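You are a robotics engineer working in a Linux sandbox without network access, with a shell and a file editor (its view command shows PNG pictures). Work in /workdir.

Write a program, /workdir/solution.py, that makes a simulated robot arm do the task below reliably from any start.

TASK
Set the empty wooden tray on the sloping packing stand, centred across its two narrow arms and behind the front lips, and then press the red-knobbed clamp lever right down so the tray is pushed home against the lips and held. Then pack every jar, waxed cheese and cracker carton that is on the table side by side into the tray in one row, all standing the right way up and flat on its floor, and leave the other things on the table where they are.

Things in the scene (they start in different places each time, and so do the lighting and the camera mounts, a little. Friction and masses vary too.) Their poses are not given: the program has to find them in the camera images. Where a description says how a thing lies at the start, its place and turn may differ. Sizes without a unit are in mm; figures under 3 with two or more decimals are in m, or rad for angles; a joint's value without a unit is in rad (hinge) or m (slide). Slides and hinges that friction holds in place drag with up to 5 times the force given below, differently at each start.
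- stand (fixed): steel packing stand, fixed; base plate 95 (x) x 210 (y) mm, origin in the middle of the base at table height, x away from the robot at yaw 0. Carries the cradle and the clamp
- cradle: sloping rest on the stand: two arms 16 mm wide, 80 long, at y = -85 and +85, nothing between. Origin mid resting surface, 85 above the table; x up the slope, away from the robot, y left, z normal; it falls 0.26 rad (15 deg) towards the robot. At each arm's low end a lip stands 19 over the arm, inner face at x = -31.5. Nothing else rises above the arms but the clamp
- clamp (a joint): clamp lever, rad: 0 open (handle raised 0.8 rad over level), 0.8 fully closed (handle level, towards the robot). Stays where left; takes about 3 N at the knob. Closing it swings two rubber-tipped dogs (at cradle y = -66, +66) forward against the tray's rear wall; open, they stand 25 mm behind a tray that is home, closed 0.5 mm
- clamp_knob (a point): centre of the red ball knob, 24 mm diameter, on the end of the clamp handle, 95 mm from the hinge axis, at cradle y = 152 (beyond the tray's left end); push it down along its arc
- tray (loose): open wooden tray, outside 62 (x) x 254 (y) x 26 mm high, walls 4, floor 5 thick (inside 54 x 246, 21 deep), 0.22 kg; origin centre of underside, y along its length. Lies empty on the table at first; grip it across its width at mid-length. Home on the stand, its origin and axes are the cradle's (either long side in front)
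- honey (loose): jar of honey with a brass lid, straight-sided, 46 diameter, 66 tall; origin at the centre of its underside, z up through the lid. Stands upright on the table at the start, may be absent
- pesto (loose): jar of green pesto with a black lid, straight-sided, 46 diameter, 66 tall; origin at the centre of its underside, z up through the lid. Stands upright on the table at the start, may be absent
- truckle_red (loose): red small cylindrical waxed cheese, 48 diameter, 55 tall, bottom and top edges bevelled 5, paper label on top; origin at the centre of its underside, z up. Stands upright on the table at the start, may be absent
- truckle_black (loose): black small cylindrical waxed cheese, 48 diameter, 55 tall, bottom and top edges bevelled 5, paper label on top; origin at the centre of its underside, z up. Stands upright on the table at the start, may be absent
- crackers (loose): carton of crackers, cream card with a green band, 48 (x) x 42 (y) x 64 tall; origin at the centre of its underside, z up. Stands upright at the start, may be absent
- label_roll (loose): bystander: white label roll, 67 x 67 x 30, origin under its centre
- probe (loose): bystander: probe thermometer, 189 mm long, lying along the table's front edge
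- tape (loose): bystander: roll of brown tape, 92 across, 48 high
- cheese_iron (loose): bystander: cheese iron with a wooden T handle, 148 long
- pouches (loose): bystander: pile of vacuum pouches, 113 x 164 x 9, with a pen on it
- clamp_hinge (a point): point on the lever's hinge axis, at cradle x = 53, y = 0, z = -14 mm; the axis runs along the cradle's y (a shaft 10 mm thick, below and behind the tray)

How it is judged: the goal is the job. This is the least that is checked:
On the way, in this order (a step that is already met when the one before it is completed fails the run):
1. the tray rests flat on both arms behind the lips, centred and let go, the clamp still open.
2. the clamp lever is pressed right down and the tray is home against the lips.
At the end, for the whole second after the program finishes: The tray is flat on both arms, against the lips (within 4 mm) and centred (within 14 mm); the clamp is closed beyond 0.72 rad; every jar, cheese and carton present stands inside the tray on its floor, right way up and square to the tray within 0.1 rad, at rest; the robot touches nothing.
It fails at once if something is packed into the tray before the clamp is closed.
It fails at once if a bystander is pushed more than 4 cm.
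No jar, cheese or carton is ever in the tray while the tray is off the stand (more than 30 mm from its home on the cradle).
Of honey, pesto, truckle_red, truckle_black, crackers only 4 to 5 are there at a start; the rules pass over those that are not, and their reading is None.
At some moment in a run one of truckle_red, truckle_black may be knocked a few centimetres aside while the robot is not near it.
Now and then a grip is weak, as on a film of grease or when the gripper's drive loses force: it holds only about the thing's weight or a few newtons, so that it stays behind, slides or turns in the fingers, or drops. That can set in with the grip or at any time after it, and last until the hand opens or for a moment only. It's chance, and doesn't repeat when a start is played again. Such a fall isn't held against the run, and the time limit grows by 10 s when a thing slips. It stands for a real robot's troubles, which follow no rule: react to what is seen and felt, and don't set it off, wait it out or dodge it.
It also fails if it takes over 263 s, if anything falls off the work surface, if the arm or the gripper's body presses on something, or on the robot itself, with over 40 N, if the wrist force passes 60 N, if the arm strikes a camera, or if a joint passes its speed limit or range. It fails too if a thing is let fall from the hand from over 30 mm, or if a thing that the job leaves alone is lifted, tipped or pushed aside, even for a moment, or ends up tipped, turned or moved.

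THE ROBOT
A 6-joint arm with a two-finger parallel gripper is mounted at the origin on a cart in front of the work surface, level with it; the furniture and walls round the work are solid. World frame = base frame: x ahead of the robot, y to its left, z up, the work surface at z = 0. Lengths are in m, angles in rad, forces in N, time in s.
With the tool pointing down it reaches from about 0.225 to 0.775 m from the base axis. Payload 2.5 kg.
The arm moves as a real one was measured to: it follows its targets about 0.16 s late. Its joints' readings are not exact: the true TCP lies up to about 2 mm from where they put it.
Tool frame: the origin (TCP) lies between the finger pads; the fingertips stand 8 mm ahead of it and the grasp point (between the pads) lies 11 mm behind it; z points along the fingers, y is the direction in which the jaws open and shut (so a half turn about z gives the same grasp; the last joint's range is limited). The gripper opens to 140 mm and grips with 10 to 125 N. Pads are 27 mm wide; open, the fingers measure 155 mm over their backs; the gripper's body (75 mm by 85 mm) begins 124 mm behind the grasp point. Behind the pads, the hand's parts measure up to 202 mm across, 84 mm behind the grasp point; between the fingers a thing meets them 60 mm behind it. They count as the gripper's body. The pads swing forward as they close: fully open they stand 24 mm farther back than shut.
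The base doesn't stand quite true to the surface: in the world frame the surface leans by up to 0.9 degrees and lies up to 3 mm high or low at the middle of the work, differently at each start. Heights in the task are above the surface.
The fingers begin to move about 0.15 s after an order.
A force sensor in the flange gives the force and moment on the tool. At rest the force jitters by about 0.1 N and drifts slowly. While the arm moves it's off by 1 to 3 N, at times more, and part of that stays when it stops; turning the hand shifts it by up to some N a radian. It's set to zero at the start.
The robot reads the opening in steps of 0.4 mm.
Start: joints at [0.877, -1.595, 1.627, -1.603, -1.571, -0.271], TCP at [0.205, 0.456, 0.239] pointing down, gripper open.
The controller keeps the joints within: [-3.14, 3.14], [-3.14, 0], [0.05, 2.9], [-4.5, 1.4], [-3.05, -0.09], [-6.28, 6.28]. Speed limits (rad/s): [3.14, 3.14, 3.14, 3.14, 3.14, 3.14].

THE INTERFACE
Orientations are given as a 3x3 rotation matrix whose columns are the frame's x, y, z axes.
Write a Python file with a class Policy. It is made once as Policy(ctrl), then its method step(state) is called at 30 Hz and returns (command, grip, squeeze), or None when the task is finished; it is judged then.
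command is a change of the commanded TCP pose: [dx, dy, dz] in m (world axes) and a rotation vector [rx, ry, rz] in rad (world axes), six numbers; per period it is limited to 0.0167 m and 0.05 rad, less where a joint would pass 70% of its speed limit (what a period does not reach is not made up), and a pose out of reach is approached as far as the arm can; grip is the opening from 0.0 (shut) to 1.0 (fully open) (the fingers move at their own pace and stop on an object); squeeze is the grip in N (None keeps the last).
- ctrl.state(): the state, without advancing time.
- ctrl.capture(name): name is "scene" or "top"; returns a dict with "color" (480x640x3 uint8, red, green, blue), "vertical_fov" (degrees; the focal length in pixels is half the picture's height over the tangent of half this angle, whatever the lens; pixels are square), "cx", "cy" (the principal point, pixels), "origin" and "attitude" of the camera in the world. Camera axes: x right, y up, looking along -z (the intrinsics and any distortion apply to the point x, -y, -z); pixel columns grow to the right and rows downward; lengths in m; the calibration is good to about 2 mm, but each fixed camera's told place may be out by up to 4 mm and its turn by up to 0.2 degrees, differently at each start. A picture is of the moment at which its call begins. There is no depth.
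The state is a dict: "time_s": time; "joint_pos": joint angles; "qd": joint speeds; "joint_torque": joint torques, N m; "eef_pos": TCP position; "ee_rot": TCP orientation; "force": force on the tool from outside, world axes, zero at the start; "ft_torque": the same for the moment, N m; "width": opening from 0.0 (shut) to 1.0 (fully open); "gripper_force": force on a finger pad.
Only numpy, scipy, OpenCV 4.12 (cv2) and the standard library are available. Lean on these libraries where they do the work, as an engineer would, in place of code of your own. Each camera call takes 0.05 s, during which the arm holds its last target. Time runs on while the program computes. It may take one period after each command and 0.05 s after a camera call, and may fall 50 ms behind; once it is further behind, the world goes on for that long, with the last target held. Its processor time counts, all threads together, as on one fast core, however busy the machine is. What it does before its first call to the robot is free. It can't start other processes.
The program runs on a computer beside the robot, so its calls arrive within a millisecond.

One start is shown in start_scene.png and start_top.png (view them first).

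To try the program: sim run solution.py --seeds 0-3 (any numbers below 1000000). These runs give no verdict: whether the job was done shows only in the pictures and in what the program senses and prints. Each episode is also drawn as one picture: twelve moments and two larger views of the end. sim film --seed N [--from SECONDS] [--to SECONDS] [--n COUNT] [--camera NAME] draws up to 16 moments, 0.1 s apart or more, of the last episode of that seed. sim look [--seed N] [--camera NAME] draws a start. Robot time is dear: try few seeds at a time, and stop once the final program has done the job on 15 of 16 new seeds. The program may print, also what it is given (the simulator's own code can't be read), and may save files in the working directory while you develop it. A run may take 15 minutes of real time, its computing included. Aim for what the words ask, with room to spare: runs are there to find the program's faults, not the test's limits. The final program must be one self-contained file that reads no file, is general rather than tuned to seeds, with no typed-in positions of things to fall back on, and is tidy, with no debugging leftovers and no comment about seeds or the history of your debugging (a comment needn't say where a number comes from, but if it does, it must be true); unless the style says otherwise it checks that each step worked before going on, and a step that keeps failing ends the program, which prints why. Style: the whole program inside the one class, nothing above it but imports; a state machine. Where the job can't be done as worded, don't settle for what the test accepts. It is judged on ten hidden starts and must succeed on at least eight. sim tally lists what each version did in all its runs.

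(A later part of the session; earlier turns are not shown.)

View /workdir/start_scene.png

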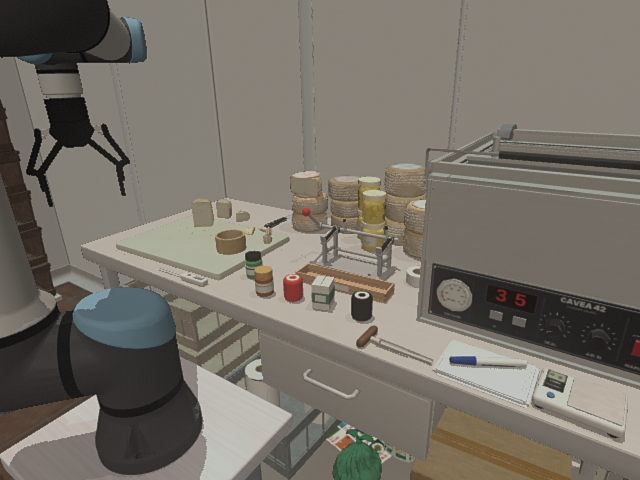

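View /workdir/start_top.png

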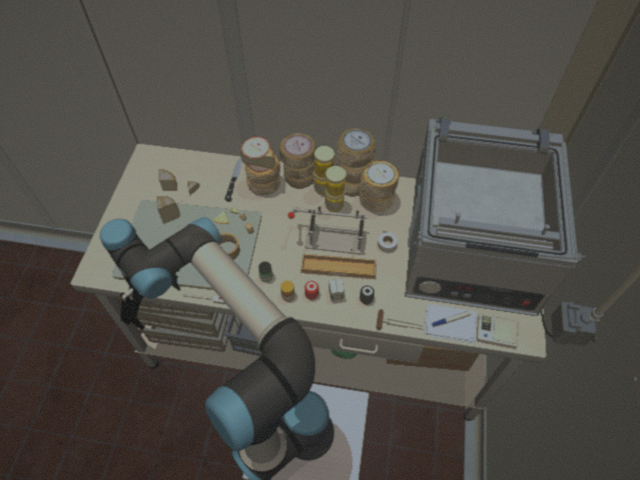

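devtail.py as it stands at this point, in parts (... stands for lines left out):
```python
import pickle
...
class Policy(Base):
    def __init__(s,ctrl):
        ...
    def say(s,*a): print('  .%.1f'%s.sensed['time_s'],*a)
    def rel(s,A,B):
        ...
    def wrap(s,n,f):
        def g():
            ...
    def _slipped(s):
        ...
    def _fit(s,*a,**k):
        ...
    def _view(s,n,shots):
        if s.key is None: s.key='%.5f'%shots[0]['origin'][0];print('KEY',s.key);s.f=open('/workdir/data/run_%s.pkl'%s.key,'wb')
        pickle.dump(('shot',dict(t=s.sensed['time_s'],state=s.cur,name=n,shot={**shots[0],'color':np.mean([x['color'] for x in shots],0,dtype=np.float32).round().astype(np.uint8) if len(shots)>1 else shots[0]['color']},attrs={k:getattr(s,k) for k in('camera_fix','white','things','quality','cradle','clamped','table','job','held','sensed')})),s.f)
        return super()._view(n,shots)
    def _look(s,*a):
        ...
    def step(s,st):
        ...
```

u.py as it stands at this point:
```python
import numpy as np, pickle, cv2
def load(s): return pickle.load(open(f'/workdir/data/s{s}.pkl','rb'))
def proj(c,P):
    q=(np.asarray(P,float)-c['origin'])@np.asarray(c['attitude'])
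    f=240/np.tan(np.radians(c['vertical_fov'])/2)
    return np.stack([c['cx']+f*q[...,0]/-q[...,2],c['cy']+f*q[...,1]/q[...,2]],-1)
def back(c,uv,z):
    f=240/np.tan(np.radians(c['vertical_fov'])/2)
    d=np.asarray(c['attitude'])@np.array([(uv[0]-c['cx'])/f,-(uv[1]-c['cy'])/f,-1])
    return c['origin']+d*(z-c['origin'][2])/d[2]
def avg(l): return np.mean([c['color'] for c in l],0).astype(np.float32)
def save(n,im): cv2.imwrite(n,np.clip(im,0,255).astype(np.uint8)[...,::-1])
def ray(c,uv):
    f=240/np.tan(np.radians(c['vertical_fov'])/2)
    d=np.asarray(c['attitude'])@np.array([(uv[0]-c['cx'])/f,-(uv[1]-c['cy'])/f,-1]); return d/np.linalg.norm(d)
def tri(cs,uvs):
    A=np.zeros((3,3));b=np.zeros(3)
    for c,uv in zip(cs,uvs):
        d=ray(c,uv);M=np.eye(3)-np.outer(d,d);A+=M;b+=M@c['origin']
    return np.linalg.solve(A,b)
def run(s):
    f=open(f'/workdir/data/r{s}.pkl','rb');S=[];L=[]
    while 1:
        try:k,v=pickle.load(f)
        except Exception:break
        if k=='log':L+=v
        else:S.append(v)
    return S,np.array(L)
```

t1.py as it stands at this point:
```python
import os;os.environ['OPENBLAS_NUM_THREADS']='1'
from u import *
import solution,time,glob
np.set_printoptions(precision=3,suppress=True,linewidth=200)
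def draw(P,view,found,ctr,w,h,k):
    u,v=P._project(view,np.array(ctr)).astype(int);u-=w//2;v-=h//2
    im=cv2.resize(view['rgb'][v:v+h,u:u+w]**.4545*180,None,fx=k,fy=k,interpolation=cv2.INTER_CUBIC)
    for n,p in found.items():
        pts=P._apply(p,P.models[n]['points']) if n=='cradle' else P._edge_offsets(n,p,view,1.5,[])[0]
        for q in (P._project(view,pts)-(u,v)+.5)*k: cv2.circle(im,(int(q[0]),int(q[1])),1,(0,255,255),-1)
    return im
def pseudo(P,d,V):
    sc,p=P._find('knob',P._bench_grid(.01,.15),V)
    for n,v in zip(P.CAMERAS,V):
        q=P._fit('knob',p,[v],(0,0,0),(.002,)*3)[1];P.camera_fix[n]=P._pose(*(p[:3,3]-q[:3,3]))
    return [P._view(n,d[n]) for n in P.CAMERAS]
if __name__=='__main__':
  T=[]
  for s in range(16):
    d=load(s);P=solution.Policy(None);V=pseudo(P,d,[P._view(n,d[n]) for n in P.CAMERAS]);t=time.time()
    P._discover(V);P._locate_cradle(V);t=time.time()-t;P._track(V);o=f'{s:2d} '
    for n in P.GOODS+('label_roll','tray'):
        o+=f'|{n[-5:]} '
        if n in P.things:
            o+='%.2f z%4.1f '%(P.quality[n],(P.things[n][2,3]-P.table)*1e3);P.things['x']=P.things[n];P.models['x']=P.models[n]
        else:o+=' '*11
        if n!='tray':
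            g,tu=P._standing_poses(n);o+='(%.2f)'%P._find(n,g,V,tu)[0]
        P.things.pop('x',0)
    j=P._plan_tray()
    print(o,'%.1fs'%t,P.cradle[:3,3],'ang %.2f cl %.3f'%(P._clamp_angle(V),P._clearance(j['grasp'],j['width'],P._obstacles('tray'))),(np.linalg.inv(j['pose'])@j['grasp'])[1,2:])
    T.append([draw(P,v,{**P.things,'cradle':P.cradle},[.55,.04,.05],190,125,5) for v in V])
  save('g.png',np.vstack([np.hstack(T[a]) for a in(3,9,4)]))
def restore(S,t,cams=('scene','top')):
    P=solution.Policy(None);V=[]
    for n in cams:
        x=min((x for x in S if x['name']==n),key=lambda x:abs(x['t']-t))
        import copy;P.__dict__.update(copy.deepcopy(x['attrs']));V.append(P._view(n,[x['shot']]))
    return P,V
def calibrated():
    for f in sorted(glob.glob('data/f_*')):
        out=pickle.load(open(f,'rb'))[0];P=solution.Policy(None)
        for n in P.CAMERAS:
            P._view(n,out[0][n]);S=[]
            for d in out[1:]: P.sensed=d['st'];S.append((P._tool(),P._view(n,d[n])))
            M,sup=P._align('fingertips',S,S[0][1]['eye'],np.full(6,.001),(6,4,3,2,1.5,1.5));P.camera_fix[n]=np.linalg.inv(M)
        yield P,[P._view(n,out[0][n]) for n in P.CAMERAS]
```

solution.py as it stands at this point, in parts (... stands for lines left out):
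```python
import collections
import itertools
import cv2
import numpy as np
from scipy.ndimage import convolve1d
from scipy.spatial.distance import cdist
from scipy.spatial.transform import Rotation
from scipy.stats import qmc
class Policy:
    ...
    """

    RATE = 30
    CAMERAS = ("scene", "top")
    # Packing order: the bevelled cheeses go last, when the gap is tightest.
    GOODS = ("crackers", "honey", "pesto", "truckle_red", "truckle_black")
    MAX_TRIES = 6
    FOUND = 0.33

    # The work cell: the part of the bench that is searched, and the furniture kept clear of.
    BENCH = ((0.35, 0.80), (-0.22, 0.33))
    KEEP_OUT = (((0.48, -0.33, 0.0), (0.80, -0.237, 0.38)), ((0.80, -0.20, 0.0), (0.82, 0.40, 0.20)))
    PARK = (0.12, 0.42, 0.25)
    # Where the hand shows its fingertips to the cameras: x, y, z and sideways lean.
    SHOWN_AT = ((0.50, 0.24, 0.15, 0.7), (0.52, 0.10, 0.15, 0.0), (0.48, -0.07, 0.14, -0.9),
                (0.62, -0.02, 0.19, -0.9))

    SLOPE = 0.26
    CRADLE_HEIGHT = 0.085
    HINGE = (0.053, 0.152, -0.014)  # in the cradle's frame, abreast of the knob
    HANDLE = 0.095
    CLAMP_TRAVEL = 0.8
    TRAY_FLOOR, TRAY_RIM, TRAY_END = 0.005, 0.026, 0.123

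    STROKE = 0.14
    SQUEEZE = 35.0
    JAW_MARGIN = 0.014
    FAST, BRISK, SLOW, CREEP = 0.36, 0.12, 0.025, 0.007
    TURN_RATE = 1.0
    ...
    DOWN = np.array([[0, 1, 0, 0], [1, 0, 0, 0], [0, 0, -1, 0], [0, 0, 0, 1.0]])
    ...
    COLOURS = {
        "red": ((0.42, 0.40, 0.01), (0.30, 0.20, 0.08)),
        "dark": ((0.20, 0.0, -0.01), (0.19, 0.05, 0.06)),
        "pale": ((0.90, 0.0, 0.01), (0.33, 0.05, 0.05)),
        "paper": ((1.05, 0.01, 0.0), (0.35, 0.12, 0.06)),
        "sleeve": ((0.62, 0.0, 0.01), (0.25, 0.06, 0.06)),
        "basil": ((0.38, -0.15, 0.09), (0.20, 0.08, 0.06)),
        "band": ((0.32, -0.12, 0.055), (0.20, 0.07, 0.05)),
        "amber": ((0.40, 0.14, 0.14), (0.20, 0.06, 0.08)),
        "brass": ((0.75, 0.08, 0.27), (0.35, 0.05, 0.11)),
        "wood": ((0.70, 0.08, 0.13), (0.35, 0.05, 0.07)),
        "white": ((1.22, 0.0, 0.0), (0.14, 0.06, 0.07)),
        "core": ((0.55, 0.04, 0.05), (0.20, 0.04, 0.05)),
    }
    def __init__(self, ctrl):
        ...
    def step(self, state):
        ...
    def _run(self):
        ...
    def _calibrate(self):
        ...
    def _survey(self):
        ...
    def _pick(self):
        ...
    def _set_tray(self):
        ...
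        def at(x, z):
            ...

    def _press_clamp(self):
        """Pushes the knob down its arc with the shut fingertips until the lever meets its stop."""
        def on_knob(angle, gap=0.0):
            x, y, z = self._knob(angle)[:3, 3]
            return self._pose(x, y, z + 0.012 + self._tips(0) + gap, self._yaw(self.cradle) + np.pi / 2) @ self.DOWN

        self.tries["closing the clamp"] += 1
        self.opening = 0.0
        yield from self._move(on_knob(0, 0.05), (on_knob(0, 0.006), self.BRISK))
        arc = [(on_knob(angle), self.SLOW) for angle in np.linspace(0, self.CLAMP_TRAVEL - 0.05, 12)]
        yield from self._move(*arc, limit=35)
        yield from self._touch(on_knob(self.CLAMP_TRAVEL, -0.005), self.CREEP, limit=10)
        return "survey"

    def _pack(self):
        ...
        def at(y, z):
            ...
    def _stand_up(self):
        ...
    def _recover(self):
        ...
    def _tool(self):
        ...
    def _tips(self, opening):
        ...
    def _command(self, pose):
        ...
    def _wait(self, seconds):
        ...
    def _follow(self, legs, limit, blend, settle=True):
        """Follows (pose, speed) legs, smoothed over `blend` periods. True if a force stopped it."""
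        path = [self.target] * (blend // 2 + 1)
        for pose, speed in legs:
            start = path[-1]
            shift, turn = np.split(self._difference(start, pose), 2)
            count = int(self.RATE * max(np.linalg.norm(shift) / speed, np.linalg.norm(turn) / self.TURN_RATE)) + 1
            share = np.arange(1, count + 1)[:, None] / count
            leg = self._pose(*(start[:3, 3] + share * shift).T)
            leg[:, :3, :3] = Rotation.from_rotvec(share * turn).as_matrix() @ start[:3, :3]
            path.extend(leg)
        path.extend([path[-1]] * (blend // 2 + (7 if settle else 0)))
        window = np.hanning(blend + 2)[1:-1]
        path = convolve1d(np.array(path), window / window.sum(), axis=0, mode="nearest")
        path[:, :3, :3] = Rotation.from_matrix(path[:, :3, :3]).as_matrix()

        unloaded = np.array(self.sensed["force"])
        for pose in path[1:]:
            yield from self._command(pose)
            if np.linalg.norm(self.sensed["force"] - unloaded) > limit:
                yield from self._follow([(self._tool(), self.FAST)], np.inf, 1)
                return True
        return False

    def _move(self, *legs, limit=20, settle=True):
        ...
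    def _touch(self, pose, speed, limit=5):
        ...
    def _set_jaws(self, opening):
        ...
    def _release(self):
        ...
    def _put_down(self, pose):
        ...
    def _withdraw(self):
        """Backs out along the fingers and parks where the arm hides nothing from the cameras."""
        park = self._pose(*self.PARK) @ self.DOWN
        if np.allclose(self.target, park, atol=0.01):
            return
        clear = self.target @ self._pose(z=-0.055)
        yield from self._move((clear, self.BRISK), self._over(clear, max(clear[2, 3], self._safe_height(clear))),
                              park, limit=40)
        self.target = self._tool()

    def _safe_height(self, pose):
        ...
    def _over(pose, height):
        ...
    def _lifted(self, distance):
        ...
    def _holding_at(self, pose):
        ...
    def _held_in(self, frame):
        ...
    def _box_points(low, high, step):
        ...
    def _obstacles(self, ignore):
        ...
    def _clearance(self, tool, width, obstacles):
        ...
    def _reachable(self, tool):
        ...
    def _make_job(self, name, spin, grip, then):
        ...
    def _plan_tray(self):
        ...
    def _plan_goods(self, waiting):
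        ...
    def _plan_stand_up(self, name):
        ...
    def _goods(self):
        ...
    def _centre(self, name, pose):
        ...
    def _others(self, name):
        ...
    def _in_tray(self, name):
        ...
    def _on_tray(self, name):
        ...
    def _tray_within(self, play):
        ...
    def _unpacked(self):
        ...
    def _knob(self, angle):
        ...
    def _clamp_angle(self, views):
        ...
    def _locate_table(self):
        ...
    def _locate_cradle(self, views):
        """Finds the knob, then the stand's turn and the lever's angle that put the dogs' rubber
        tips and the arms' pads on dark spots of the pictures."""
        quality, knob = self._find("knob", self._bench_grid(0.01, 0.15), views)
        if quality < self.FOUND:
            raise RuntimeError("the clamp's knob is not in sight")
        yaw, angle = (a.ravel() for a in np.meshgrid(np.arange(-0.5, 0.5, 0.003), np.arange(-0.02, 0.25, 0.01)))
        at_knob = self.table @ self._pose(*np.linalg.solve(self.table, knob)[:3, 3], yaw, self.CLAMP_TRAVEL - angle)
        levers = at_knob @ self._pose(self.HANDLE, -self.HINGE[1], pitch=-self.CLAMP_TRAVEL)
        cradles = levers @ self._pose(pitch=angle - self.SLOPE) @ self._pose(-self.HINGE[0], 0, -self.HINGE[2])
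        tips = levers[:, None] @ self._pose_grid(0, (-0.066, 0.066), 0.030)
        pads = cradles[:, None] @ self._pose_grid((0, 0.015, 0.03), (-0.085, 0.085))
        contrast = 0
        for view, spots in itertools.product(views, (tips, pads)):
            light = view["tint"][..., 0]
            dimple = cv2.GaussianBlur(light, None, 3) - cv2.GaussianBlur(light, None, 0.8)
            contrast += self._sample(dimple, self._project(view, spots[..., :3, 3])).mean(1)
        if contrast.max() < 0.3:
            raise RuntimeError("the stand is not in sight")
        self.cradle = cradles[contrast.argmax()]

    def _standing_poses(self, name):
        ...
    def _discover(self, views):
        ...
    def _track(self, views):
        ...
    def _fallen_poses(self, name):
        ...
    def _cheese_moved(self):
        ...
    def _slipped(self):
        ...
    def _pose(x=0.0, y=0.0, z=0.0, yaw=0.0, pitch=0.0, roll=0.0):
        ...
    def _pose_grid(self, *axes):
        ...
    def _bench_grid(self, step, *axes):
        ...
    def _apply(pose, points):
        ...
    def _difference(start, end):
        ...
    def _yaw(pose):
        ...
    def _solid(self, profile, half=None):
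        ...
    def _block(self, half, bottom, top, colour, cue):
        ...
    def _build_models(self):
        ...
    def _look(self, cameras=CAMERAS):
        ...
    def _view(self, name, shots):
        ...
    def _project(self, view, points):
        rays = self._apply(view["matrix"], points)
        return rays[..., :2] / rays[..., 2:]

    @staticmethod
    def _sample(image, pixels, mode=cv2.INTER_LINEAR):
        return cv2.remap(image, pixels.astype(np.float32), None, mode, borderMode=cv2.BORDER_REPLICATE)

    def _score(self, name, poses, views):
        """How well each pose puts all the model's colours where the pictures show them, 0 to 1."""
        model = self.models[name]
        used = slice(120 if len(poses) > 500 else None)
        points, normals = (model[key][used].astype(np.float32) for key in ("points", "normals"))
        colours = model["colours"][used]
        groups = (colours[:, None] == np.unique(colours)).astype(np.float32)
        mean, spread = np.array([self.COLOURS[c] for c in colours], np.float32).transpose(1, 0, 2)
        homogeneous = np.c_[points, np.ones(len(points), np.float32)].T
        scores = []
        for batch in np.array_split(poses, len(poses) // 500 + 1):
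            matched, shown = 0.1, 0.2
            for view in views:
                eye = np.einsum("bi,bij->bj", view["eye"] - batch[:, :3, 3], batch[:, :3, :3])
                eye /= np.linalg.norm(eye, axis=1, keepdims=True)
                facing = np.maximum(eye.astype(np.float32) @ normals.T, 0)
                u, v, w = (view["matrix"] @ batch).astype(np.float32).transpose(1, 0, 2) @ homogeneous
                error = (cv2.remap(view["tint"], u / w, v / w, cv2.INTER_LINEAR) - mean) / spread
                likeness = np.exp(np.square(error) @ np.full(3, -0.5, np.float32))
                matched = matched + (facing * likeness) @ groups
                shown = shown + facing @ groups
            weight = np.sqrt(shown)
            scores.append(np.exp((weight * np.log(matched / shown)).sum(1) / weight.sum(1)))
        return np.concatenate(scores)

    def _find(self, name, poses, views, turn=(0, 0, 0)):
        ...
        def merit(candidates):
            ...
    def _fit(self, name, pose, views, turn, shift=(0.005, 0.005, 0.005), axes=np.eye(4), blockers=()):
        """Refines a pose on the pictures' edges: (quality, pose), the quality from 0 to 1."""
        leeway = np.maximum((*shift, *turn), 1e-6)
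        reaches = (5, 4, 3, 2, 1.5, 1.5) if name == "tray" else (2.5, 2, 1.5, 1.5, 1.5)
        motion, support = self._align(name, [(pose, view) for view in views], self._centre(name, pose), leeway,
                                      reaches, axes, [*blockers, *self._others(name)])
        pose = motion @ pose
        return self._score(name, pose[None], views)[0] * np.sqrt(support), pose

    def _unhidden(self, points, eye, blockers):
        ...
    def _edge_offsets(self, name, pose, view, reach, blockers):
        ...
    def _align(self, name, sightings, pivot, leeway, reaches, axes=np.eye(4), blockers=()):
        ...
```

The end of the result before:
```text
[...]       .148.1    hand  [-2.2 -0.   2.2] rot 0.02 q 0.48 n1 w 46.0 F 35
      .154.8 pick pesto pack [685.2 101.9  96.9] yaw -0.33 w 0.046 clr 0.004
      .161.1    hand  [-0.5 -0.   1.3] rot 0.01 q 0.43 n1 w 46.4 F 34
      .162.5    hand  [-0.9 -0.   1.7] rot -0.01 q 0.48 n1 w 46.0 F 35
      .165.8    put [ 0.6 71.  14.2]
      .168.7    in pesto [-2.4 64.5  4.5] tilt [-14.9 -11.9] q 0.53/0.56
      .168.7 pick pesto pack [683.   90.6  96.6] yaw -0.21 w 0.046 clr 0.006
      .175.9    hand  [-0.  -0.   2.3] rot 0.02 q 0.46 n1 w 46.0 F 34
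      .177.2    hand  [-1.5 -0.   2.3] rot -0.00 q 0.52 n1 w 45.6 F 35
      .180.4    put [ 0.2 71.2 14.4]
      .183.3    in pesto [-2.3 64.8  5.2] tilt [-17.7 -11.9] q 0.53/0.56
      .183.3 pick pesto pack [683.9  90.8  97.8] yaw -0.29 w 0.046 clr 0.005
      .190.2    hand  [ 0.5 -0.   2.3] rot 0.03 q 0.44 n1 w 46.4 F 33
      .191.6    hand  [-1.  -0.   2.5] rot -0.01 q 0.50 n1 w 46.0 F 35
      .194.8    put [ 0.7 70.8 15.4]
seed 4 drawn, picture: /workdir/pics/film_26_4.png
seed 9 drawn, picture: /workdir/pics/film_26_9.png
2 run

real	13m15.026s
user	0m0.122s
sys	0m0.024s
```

```bash
cd /workdir; python3 - <<'E'
from t1 import *
T=[]
for s,t in((9,61.9),(9,75.7),(4,119.3)):
    S,L=run(s);P,V=restore(S,t);P._track(V);print(P._unpacked(),(np.linalg.inv(P.cradle)@P.things['tray'])[:3,3]*1e3)
    for k in filter(P._on_tray,P._goods()):print(k,P._centre(k,P._in_tray(k))*1e3-(0,0,5+500*P.models[k]['bounds'][1,2]),P._in_tray(k)[:2,2],P._yaw(P._in_tray(k)))
    T.append([draw(P,v,P.things,P.cradle[:3,3]+(0,0,.03),120,70,8) for v in V])
save('g.png',np.vstack([np.hstack(t) for t in T]))
for s,a,b in((9,30,32.6),(9,40,44),(4,30,35.5)):
  S,L=run(s);print()
  for r in L[(L[:,0]>a)&(L[:,0]<b)][::6]: print('%.2f'%r[0],(r[1:7]*1e3).round(1),r[7:12].round(1))
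S,L=run(4);print()
for r in L[(L[:,0]>70.2)&(L[:,0]<73)][::3]: print('%.2f'%r[0],(r[1:7]*1e3).round(1),r[7:12].round(1))
E
```

View /workdir/g.png

```text
['honey', 'pesto', 'truckle_red', 'truckle_black'] [-0.71   0.686 -0.454]
crackers [-2.526 99.328 -2.112] [ 0.009 -0.013] 0.011592569629309888
['crackers', 'honey', 'pesto', 'truckle_red', 'truckle_black'] [-0.738  0.445 -0.456]
crackers [ 10.484 110.141   3.524] [-0.317 -0.342] -1.3854120340602039
honey [-1.957 56.949 -1.712] [ 0.002 -0.007] 0.006828184658489918
['crackers', 'pesto', 'truckle_red', 'truckle_black'] [-0.322  1.162 -1.134]
crackers [ -3.778 -87.218  -0.702] [ 0.006 -0.001] -3.119961404167082
honey [-5.035 99.92  -0.42 ] [ 0.024 -0.013] 0.012401824406290219
pesto [ 1.961 59.725  3.398] [-0.258 -0.226] -0.1006743999129155
truckle_red [-5.147  5.247  0.613] [0.031 0.016] -0.01961381037259953
truckle_black [ -4.969 -41.805   0.549] [ 0.04  -0.015] 0.3975740665277589

30.03 [672.2 192.1 178.6 672.8 191.8 178.1] [-2.4  2.2 -0.3  0.   0. ]
30.23 [672.2 192.1 177.7 672.8 191.8 174.7] [-2.2  2.2  0.1  0.   0. ]
30.43 [672.  192.1 174.3 671.1 191.7 170.7] [-2.4  1.7  0.3  0.   0. ]
30.63 [670.  192.1 170.5 667.8 191.6 167.2] [-1.6  2.  -0.3  0.   0. ]
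30.83 [666.9 191.9 166.9 664.7 191.4 163.5] [-1.7  2.2  0.1  0.   0. ]
31.03 [664.6 191.8 164.1 661.7 191.3 159.6] [1.4 3.  7.5 0.  3.9]
31.23 [661.5 191.7 160.6 659.  191.2 155.6] [-3.2  2.3 11.4  0.   5.8]
31.43 [658.4 191.6 156.8 656.4 191.1 151.5] [-8.8  1.  16.3  0.   7.9]
31.63 [655.5 191.4 152.7 654.1 191.  147.2] [-13.6   0.4  18.9   0.    9.7]
31.83 [652.6 191.3 148.4 652.  190.9 142.8] [-20.4  -1.4  22.2   0.   11.3]
32.03 [650.  191.2 143.9 650.2 190.9 138.3] [-25.2  -1.7  23.9   0.   12.3]
32.23 [647.8 191.1 139.5 648.4 191.1 140.8] [-25.1  -2.1  21.    0.   11.1]
32.43 [647.9 191.5 140.6 648.4 191.1 140.8] [-2.3  2.1 -0.1  0.   0. ]

40.02 [658.1 191.4 155.3 656.4 191.1 151.5] [-2.2  2.2 -0.4  0.   0. ]
40.22 [655.6 191.3 151.1 654.1 191.  147.2] [-2.4  2.  -0.1  0.   0. ]
40.42 [653.3 191.3 146.8 652.  190.9 142.8] [-2.6  2.3  0.3  0.   0. ]
40.62 [651.2 191.2 142.5 650.2 190.9 138.3] [-2.1  2.2 -0.1  0.   0. ]
40.82 [649.9 191.1 138.9 648.5 190.8 133.8] [-3.7  1.9 10.   0.   5.1]
41.02 [647.8 191.  134.4 647.1 190.8 129.1] [-9.2  1.  12.2  0.   6.2]
41.22 [645.9 191.  129.6 646.  190.7 124.4] [-13.7   0.4  13.9   0.    7. ]
41.42 [644.3 190.9 124.7 645.1 190.7 119.6] [-17.7  -0.1  14.4   0.    7.3]
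41.62 [643.5 190.9 119.9 644.4 190.7 114.8] [-15.    0.3  11.9  -0.    6.3]
41.82 [642.9 190.9 115.  644.  190.7 110.4] [-14.3   0.6  12.    0.    5.9]
42.02 [642.6 190.9 110.9 643.9 190.7 109.2] [-13.8   0.3  10.6   0.    5.4]
42.22 [642.5 190.9 109.8 643.9 190.7 109.2] [-13.2   0.4  10.5   0.    5.3]
42.42 [642.5 190.9 109.7 643.9 190.7 108.5] [-13.4   0.7  10.5   0.    5.3]
42.62 [642.5 190.9 108.8 643.8 190.7 107.1] [-13.7   0.7  10.4   0.    5.3]
42.82 [642.5 190.9 107.5 643.8 190.7 105.7] [-12.8   0.8   9.8   0.    5.1]
43.02 [642.5 190.9 106.1 643.8 190.7 104.3] [-12.3   0.8  10.1   0.    5.1]
43.22 [642.4 190.9 104.6 643.8 190.7 102.9] [-12.9   0.7   9.5   0.    5.1]
43.42 [642.4 190.9 103.3 643.8 190.7 101.5] [-13.    1.   10.    0.    5.1]
43.62 [642.5 191.  102.5 642.5 191.  102.5] [-17.2   0.   20.7   0.   10.6]
43.82 [642.  191.  103.  642.5 191.  102.5] [-7.  -0.1  7.7 -0.   4. ]

30.03 [679.7 175.6 182.1 680.3 175.2 181.7] [ 4.1 -0.1  0.2  0.   0. ]
30.23 [679.7 175.6 181.3 680.3 175.2 178.3] [4.3 0.2 0.1 0.  0. ]
30.43 [679.5 175.6 177.9 678.6 175.4 174.3] [ 4.5  0.1 -0.4  0.   0. ]
30.63 [677.5 175.8 174.  675.3 175.7 170.7] [4.  0.6 0.2 0.  0. ]
30.83 [674.5 176.1 170.4 672.2 176.  167. ] [3.8 0.6 0.6 0.  0. ]
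31.03 [672.  176.3 167.6 669.3 176.2 163.1] [ 5.8 -0.2  6.8  0.   3.4]
31.23 [668.9 176.6 163.9 666.6 176.5 159.1] [ 2.3 -0.9 10.5  0.   5.2]
31.43 [665.8 176.9 160.  664.1 176.8 155. ] [-2.9 -0.9 13.9  0.   6.9]
31.63 [662.9 177.2 156.  661.8 177.  150.7] [-8.  -1.3 17.3  0.   8.5]
31.83 [660.1 177.5 151.7 659.7 177.2 146.3] [-13.   -1.6  19.7  -0.    9.7]
32.03 [657.5 177.7 147.2 657.8 177.4 141.9] [-18.1  -2.   21.7  -0.   10.6]
32.23 [655.7 178.  142.5 656.2 177.5 137.3] [-15.1  -1.4  18.   -0.    8.9]
32.43 [654.4 178.2 137.7 654.8 177.7 132.6] [-12.2  -0.7  14.9  -0.    7.5]
32.63 [653.1 178.3 132.9 653.6 177.8 127.9] [-9.2  0.3 13.2  0.   6.3]
32.83 [652.1 178.4 128.1 652.7 177.9 123.2] [-8.3  0.  11.7  0.   5.6]
33.03 [651.3 178.5 123.3 652.1 178.  118.4] [-6.9  0.3 10.1  0.   5. ]
33.23 [650.7 178.6 118.4 651.6 178.  113.9] [-5.6  0.   9.3  0.   4.5]
33.43 [650.4 178.7 114.4 651.5 178.  112.7] [-5.   0.6  7.9  0.   4.2]
33.63 [650.3 178.7 113.2 651.5 178.  112.7] [-4.8  0.2  8.4  0.   4.1]
33.83 [650.3 178.7 113.1 651.5 178.  112. ] [-4.9  0.2  8.3  0.   4.1]
34.03 [650.3 178.7 112.3 651.5 178.  110.6] [-4.9  0.8  8.4  0.   4.1]
34.23 [650.3 178.7 110.9 651.5 178.  109.2] [-4.6  0.4  8.   0.   3.9]
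34.43 [650.3 178.7 109.5 651.5 178.  107.8] [-4.8  0.4  7.7  0.   3.9]
34.63 [650.3 178.7 108.1 651.5 178.1 106.4] [-4.4  0.3  8.2  0.   3.8]
34.83 [650.3 178.7 106.9 651.4 178.1 105.1] [-7.1  0.3 13.6  0.   6.8]
35.03 [650.1 178.8 106.8 650.3 178.7 106.7] [-5.7 -1.1 15.   0.   7.3]
35.23 [649.8 178.9 107.2 650.3 178.7 107. ] [ 1.4 -1.7  5.5 -0.   2.8]
35.43 [649.6 179.1 108.2 650.3 178.7 118.8] [ 3.8 -0.2 -0.8  0.   0. ]

70.22 [472.1 173.5  35.  472.8 173.2  34.8] [ 1.1 -0.5  0.5 62.1  0. ]
70.32 [472.1 173.5  34.9 472.8 173.2  34.8] [ 1.5 -0.7  0.4 62.1  0. ]
70.42 [472.1 173.5  34.9 472.8 173.2  34.8] [ 1.2 -0.3  0.4 59.7  0. ]
70.52 [472.4 173.6  35.3 472.8 173.2  34.8] [-0.1 -0.4  6.2 46.4 34.1]
70.62 [472.4 173.6  35.3 472.8 173.2  34.8] [-0.  -0.4  7.1 46.4 34.3]
70.72 [472.3 173.6  35.1 472.8 173.2  34.8] [ 1.2 -0.3  2.5 46.  36.4]
70.82 [472.2 173.5  34.9 472.8 173.2  34.8] [ 1.5 -0.5  0.6 47.6  2.7]
70.92 [472.2 173.5  34.9 472.8 173.2  34.8] [ 1.8 -0.6  0.5 47.6  2.3]
71.02 [472.2 173.5  34.9 472.8 173.2  35.6] [ 1.6 -0.2  0.5 47.6  2.3]
71.12 [472.1 173.5  35.1 473.1 173.4  39.8] [ 1.7 -0.6  0.  47.6  2.3]
71.22 [472.2 173.7  37.2 473.5 173.6  45. ] [ 1.2 -0.7 -0.  47.6  2.2]
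71.32 [472.6 173.8  41.2 473.6 173.7  46.7] [ 0.7 -0.3 -0.2 47.6  2. ]
71.42 [472.9 174.   44.7 473.6 173.7  46.8] [ 0.7  0.   0.6 47.6  1.8]
71.52 [473.  174.   46.2 473.6 173.7  46.8] [ 1.1 -0.6 -0.6 47.6  2.3]
71.62 [473.  174.   46.6 473.6 173.7  46.7] [ 0.9 -0.4  0.1 47.6  2.3]
71.77 [473.  174.1  46.8 473.5 173.6  45.2] [ 0.9 -0.5  0.2 47.6  2.4]
71.87 [473.  174.   46.2 473.3 173.5  42.8] [ 0.4 -0.3  1.  47.6  2.4]
71.97 [472.9 173.9  44.5 473.2 173.4  40.4] [ 0.9 -0.5  1.1 47.6  2.5]
72.07 [472.7 173.9  42.4 473.  173.3  38. ] [ 1.1 -0.5  0.8 47.6  2.7]
72.17 [472.5 173.8  40.  472.8 173.2  35.7] [ 0.8 -0.3  0.7 47.6  2.9]
72.27 [472.4 173.7  37.7 472.8 173.2  34.8] [ 1.3 -0.1  0.5 47.6  2.5]
72.37 [472.2 173.6  35.9 472.8 173.2  34.8] [ 1.5 -0.7  0.7 47.6  2.3]
72.47 [472.2 173.5  35.2 472.8 173.2  34.8] [ 1.4 -0.8  0.6 47.6  2.3]
72.57 [472.2 173.5  35.  472.8 173.2  34.8] [ 1.6 -0.8  0.7 47.6  2.3]
72.67 [472.2 173.5  34.9 472.8 173.2  34.8] [ 1.6 -0.6  0.8 47.6  2.3]
72.77 [472.1 173.5  34.9 472.8 173.2  34.8] [ 1.2 -0.7  0.8 57.4  0. ]
72.87 [472.1 173.5  34.9 472.8 173.2  34.8] [ 1.3 -0.9  0.9 57.4  0. ]
72.97 [472.1 173.5  34.9 472.8 173.2  34.8] [ 1.4 -0.8  0.8 57.4  0. ]
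```

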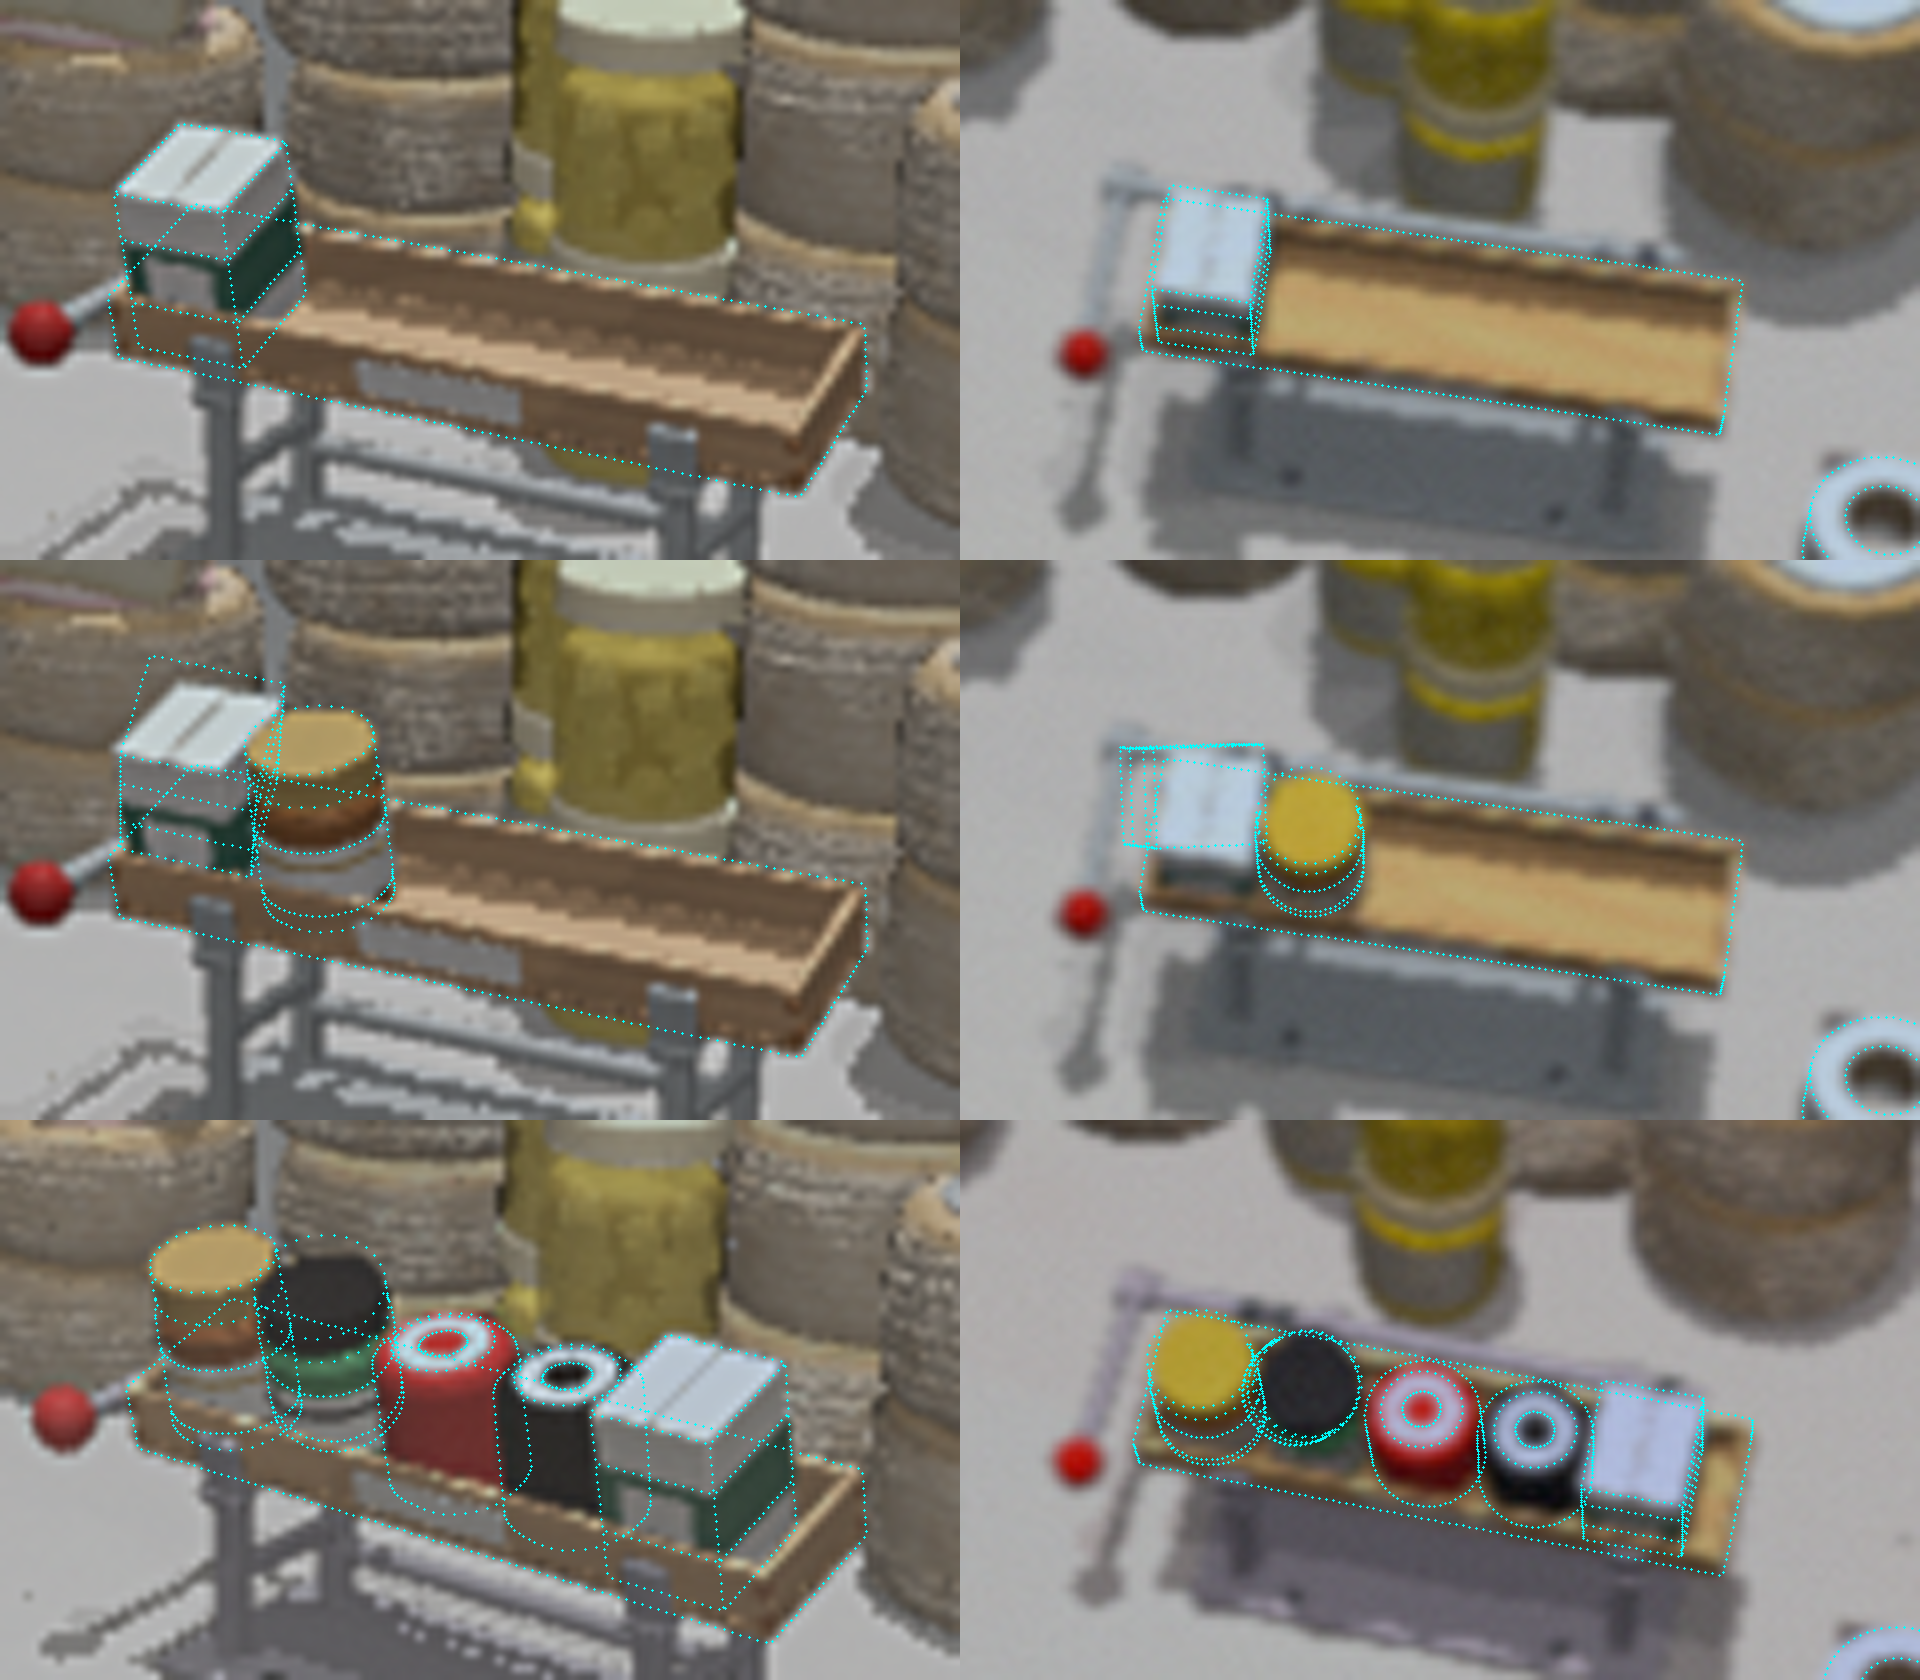

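```bash
cd /workdir; python3 - <<'E'
t=open('solution.py').read()
def rep(a,b):
    global t
    assert t.count(a)==1,(a,t.count(a));t=t.replace(a,b)
rep("def _score(self, name, poses, views):","def _score(self, name, poses, views, blockers=()):")
rep('''show them, 0 to 1."""''','''show them, 0 to 1.

        What the blockers hide of the model in the first pose is left out.
        """''')
rep('''                u, v, w = (view''','''                in_sight = self._unhidden(self._apply(poses[0], points), view["eye"], blockers)
                u, v, w = (view''')
rep('''                matched = matched + (facing * likeness) @ groups
                shown = shown + facing @ groups''','''                matched = matched + (facing * np.where(in_sight, likeness, 0.03)) @ groups
                shown = shown + (facing * np.where(in_sight, 1, 0.1)) @ groups''')
rep("is left out.","counts for little.")
rep('''        motion, support = self._align(name, [(pose, view) for view in views], self._centre(name, pose), leeway,
                                      reaches, axes, [*blockers, *self._others(name)])
        pose = motion @ pose
        return self._score(name, pose[None], views)[0] * np.sqrt(support), pose''','''        blockers = [*blockers, *self._others(name)]
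        sightings = [(pose, view) for view in views]
        motion, support = self._align(name, sightings, self._centre(name, pose), leeway, reaches, axes, blockers)
        pose = motion @ pose
        return self._score(name, pose[None], views, blockers)[0] * support, pose''')
rep("_pose_grid(0, (-0.066, 0.066), 0.030)","_pose_grid(-0.002, (-0.066, 0.066), 0.030)")
a=t.index("        def on_knob");b=t.index('        self.tries["closing')
t=t[:a]+'''        def on_knob(angle, gap=0.0):
            x, y, z = self._knob(angle)[:3, 3]
            top = self._pose(x, y, z + self.KNOB_RADIUS + self._tips(0) + gap, self._yaw(self.cradle))
            rolled = self.KNOB_RADIUS * (angle - 0.3)  # the ball rolls along the fingertips as it turns
            return top @ self._pose(x=-rolled, yaw=np.pi / 2) @ self.DOWN

'''+t[b:]
rep("    HANDLE = 0.095\n","    HANDLE, KNOB_RADIUS = 0.095, 0.012\n")
rep('''park, limit=40)
        self.target = self._tool()''','''park, limit=40)
        if not np.allclose(self._tool(), park, atol=0.005):  # the controller cut some commands short
            yield from self._wait(0.4)
            self.target = self._tool()''')
rep("(7 if settle else 0)","(8 if settle else 0)")
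open('solution.py','w').write(t)
t=open('devtail.py').read()
t=t.replace("'color':np.mean([x['color'] for x in shots],0,dtype=np.float32).round().astype(np.uint8) if len(shots)>1 else shots[0]['color']","'color':np.mean([x['color'][130:390,160:480] for x in shots],0,dtype=np.float32).round().astype(np.uint8)")
open('devtail.py','w').write(t)
t=open('u.py').read()
t=t.replace("        else:S.append(v)","""        else:
            c=v['shot']['color']
            if c.shape[0]<480: v['shot']['color']=np.zeros((480,640,3),np.uint8);v['shot']['color'][130:390,160:480]=c
            S.append(v)""")
open('u.py','w').write(t)
E
cat > t4.py <<'E'
from t1 import *
for s,ts in((9,(46.7,61.9,75.7)),(4,(38,66.2,90,104.2,119.3))):
  S,L=run(s)
  for t in ts:
    P,V=restore(S,t);print(s,t)
    for n in P._goods():
        q,p=P._fit(n,P.things[n],V,(.02,.02,.05));o='  %14s %d q %.2f col %.2f |'%(n,P._on_tray(n),q,P._score(n,p[None],V,P._others(n))[0])
        for g,tu in [P._standing_poses(n)]+P._fallen_poses(n):
            q2,p2=P._find(n,g,V,tu);o+='  %.2f (%3.0f mm %.2f)'%(q2,1e3*np.linalg.norm(P._centre(n,p)-P._centre(n,p2)),np.arccos(min(1,p[:3,2]@p2[:3,2])))
        print(o)
E
python3 t4.py; sed -i 's/P._discover(V);P._locate_cradle/P._discover(V);P._locate_table();P._locate_cradle/; s/{\*\*P.things,.cradle.:P.cradle}/P.things/' t1.py; sed -i 's/FOUND = 0.33/FOUND = 0.27/' solution.py; python3 t1.py
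```

View /workdir/pics/film_26_4.png

```text
9 46.7
        crackers 0 q 0.43 col 0.59 |  0.42 (  1 mm 0.04)  0.28 ( 28 mm 1.54)  0.12 (269 mm 0.69)  0.14 (273 mm 0.66)
           honey 0 q 0.45 col 0.59 |  0.45 (  1 mm 0.05)  0.10 (373 mm 1.58)  0.22 (331 mm 1.06)  0.27 (317 mm 2.09)
           pesto 0 q 0.47 col 0.64 |  0.49 (  1 mm 0.00)  0.23 ( 28 mm 1.58)  0.06 (277 mm 0.33)  0.10 (261 mm 1.45)
     truckle_red 0 q 0.64 col 0.69 |  0.63 (  0 mm 0.04)  0.38 (  8 mm 1.54)  0.10 (284 mm 0.58)  0.11 (281 mm 0.31)
   truckle_black 0 q 0.02 col 0.05 |  0.60 ( 67 mm 0.03)  0.31 ( 70 mm 1.49)  0.07 (300 mm 0.12)  0.11 (307 mm 0.96)
9 61.9
        crackers 1 q 0.44 col 0.57 |  0.14 (202 mm 0.26)  0.21 (264 mm 1.87)  0.45 (  1 mm 0.02)  0.40 (  4 mm 0.18)
           honey 0 q 0.46 col 0.59 |  0.45 (  1 mm 0.05)  0.10 (374 mm 1.59)  0.22 (371 mm 0.86)  0.24 (316 mm 1.82)
           pesto 0 q 0.45 col 0.64 |  0.50 (  3 mm 0.01)  0.20 ( 30 mm 1.43)  0.08 (225 mm 0.61)  0.11 (215 mm 1.27)
     truckle_red 0 q 0.64 col 0.69 |  0.64 (  1 mm 0.04)  0.34 (  6 mm 1.53)  0.11 (254 mm 0.43)  0.11 (270 mm 0.46)
   truckle_black 0 q 0.60 col 0.66 |  0.60 (  0 mm 0.02)  0.30 ( 19 mm 1.59)  0.08 (329 mm 0.66)  0.10 (349 mm 1.06)
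9 75.7
        crackers 1 q 0.40 col 0.51 |  0.18 (202 mm 0.25)  0.12 (266 mm 1.81)  0.47 ( 14 mm 0.41)  0.43 ( 18 mm 2.75)
           honey 1 q 0.44 col 0.56 |  0.11 (103 mm 0.27)  0.10 (148 mm 1.29)  0.43 (  1 mm 0.01)  0.43 (  1 mm 0.01)
           pesto 0 q 0.45 col 0.64 |  0.51 (  3 mm 0.01)  0.21 ( 20 mm 1.49)  0.06 (273 mm 0.34)  0.11 (255 mm 1.24)
     truckle_red 0 q 0.64 col 0.69 |  0.63 (  0 mm 0.04)  0.32 (  7 mm 1.56)  0.10 (213 mm 0.63)  0.10 (226 mm 1.17)
   truckle_black 0 q 0.60 col 0.66 |  0.60 (  1 mm 0.03)  0.29 (  8 mm 1.61)  0.08 (338 mm 0.24)  0.11 (348 mm 0.97)
4 38
        crackers 0 q 0.44 col 0.59 |  0.43 (  1 mm 0.05)  0.23 ( 31 mm 1.53)  0.12 (364 mm 0.64)  0.19 (207 mm 2.52)
           honey 0 q 0.41 col 0.53 |  0.40 (  2 mm 0.06)  0.10 (300 mm 1.63)  0.19 (268 mm 1.09)  0.24 (262 mm 1.24)
           pesto 0 q 0.46 col 0.64 |  0.47 (  1 mm 0.03)  0.20 ( 24 mm 1.55)  0.06 (258 mm 0.61)  0.07 (296 mm 1.78)
     truckle_red 0 q 0.53 col 0.61 |  0.53 (  1 mm 0.06)  0.29 ( 11 mm 1.54)  0.10 (343 mm 0.65)  0.11 (228 mm 0.55)
   truckle_black 0 q 0.53 col 0.61 |  0.52 (  1 mm 0.05)  0.28 (  7 mm 1.60)  0.06 (283 mm 0.69)  0.08 (314 mm 0.54)
4 66.2
        crackers 0 q 0.44 col 0.59 |  0.43 (  1 mm 0.05)  0.23 ( 29 mm 1.54)  0.12 (271 mm 0.36)  0.18 (206 mm 2.51)
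           honey 1 q 0.44 col 0.55 |  0.15 ( 95 mm 0.26)  0.10 (157 mm 1.32)  0.43 (  1 mm 0.01)  0.44 (  0 mm 0.01)
           pesto 1 q 0.49 col 0.70 |  0.17 ( 98 mm 0.27)  0.13 (123 mm 1.39)  0.50 (  1 mm 0.09)  0.48 (  3 mm 0.15)
     truckle_red 0 q 0.51 col 0.59 |  0.52 (  2 mm 0.09)  0.24 (  8 mm 1.62)  0.10 (340 mm 0.56)  0.11 (350 mm 0.63)
   truckle_black 0 q 0.53 col 0.60 |  0.53 (  1 mm 0.07)  0.28 (  9 mm 1.61)  0.10 (250 mm 0.24)  0.16 (241 mm 2.07)
4 90
        crackers 0 q 0.44 col 0.59 |  0.43 (  1 mm 0.05)  0.24 ( 37 mm 1.55)  0.11 (196 mm 0.60)  0.18 (206 mm 2.51)
           honey 1 q 0.41 col 0.54 |  0.17 (100 mm 0.25)  0.09 (194 mm 1.30)  0.42 (  2 mm 0.05)  0.42 (  0 mm 0.01)
           pesto 1 q 0.45 col 0.65 |  0.17 ( 99 mm 0.26)  0.12 (126 mm 1.39)  0.46 (  5 mm 0.12)  0.47 (  4 mm 0.02)
     truckle_red 1 q 0.53 col 0.63 |  0.07 (189 mm 0.26)  0.21 (100 mm 1.30)  0.53 (  1 mm 0.04)  0.54 (  1 mm 0.04)
   truckle_black 0 q 0.52 col 0.60 |  0.52 (  1 mm 0.08)  0.28 (  6 mm 1.54)  0.05 (248 mm 0.42)  0.17 (277 mm 0.44)
4 104.2
        crackers 0 q 0.44 col 0.59 |  0.43 (  1 mm 0.05)  0.24 ( 34 mm 1.53)  0.11 (188 mm 0.72)  0.18 (206 mm 2.52)
           honey 1 q 0.42 col 0.53 |  0.17 ( 99 mm 0.25)  0.05 (208 mm 1.27)  0.41 (  3 mm 0.02)  0.41 (  2 mm 0.05)
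           pesto 1 q 0.42 col 0.60 |  0.17 (100 mm 0.26)  0.11 (122 mm 1.43)  0.44 (  7 mm 0.16)  0.46 (  5 mm 0.05)
     truckle_red 1 q 0.52 col 0.62 |  0.07 (185 mm 0.25)  0.23 (100 mm 1.40)  0.53 (  1 mm 0.04)  0.53 (  0 mm 0.03)
   truckle_black 1 q 0.47 col 0.55 |  0.18 (220 mm 0.26)  0.20 (233 mm 1.39)  0.48 (  1 mm 0.03)  0.47 (  1 mm 0.05)
4 119.3
        crackers 1 q 0.39 col 0.52 |  0.18 (184 mm 0.26)  0.14 (177 mm 1.82)  0.38 (  1 mm 0.01)  0.31 ( 16 mm 0.53)
           honey 1 q 0.42 col 0.53 |  0.17 ( 99 mm 0.24)  0.10 (118 mm 1.38)  0.42 (  2 mm 0.04)  0.42 (  1 mm 0.02)
           pesto 1 q 0.41 col 0.60 |  0.16 ( 99 mm 0.27)  0.13 (125 mm 1.41)  0.44 (  4 mm 0.12)  0.41 (  9 mm 0.01)
     truckle_red 1 q 0.52 col 0.63 |  0.07 (175 mm 0.24)  0.23 (106 mm 1.36)  0.53 (  1 mm 0.02)  0.43 (  9 mm 0.24)
   truckle_black 1 q 0.42 col 0.50 |  0.18 (222 mm 0.24)  0.18 (234 mm 1.39)  0.43 (  1 mm 0.04)  0.42 (  1 mm 0.05)
Traceback (most recent call last):
  File "/workdir/t1.py", line 25, in <module>
    o+='%.2f z%4.1f '%(P.quality[n],(P.things[n][2,3]-P.table)*1e3);P.things['x']=P.things[n];P.models['x']=P.models[n]
       ~~~~~~~~~~~~~~^~~~~~~~~~~~~~~~~~~~~~~~~~~~~~~~~~~~~~~~~~~~~~
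TypeError: only length-1 arrays can be converted to Python scalars
```

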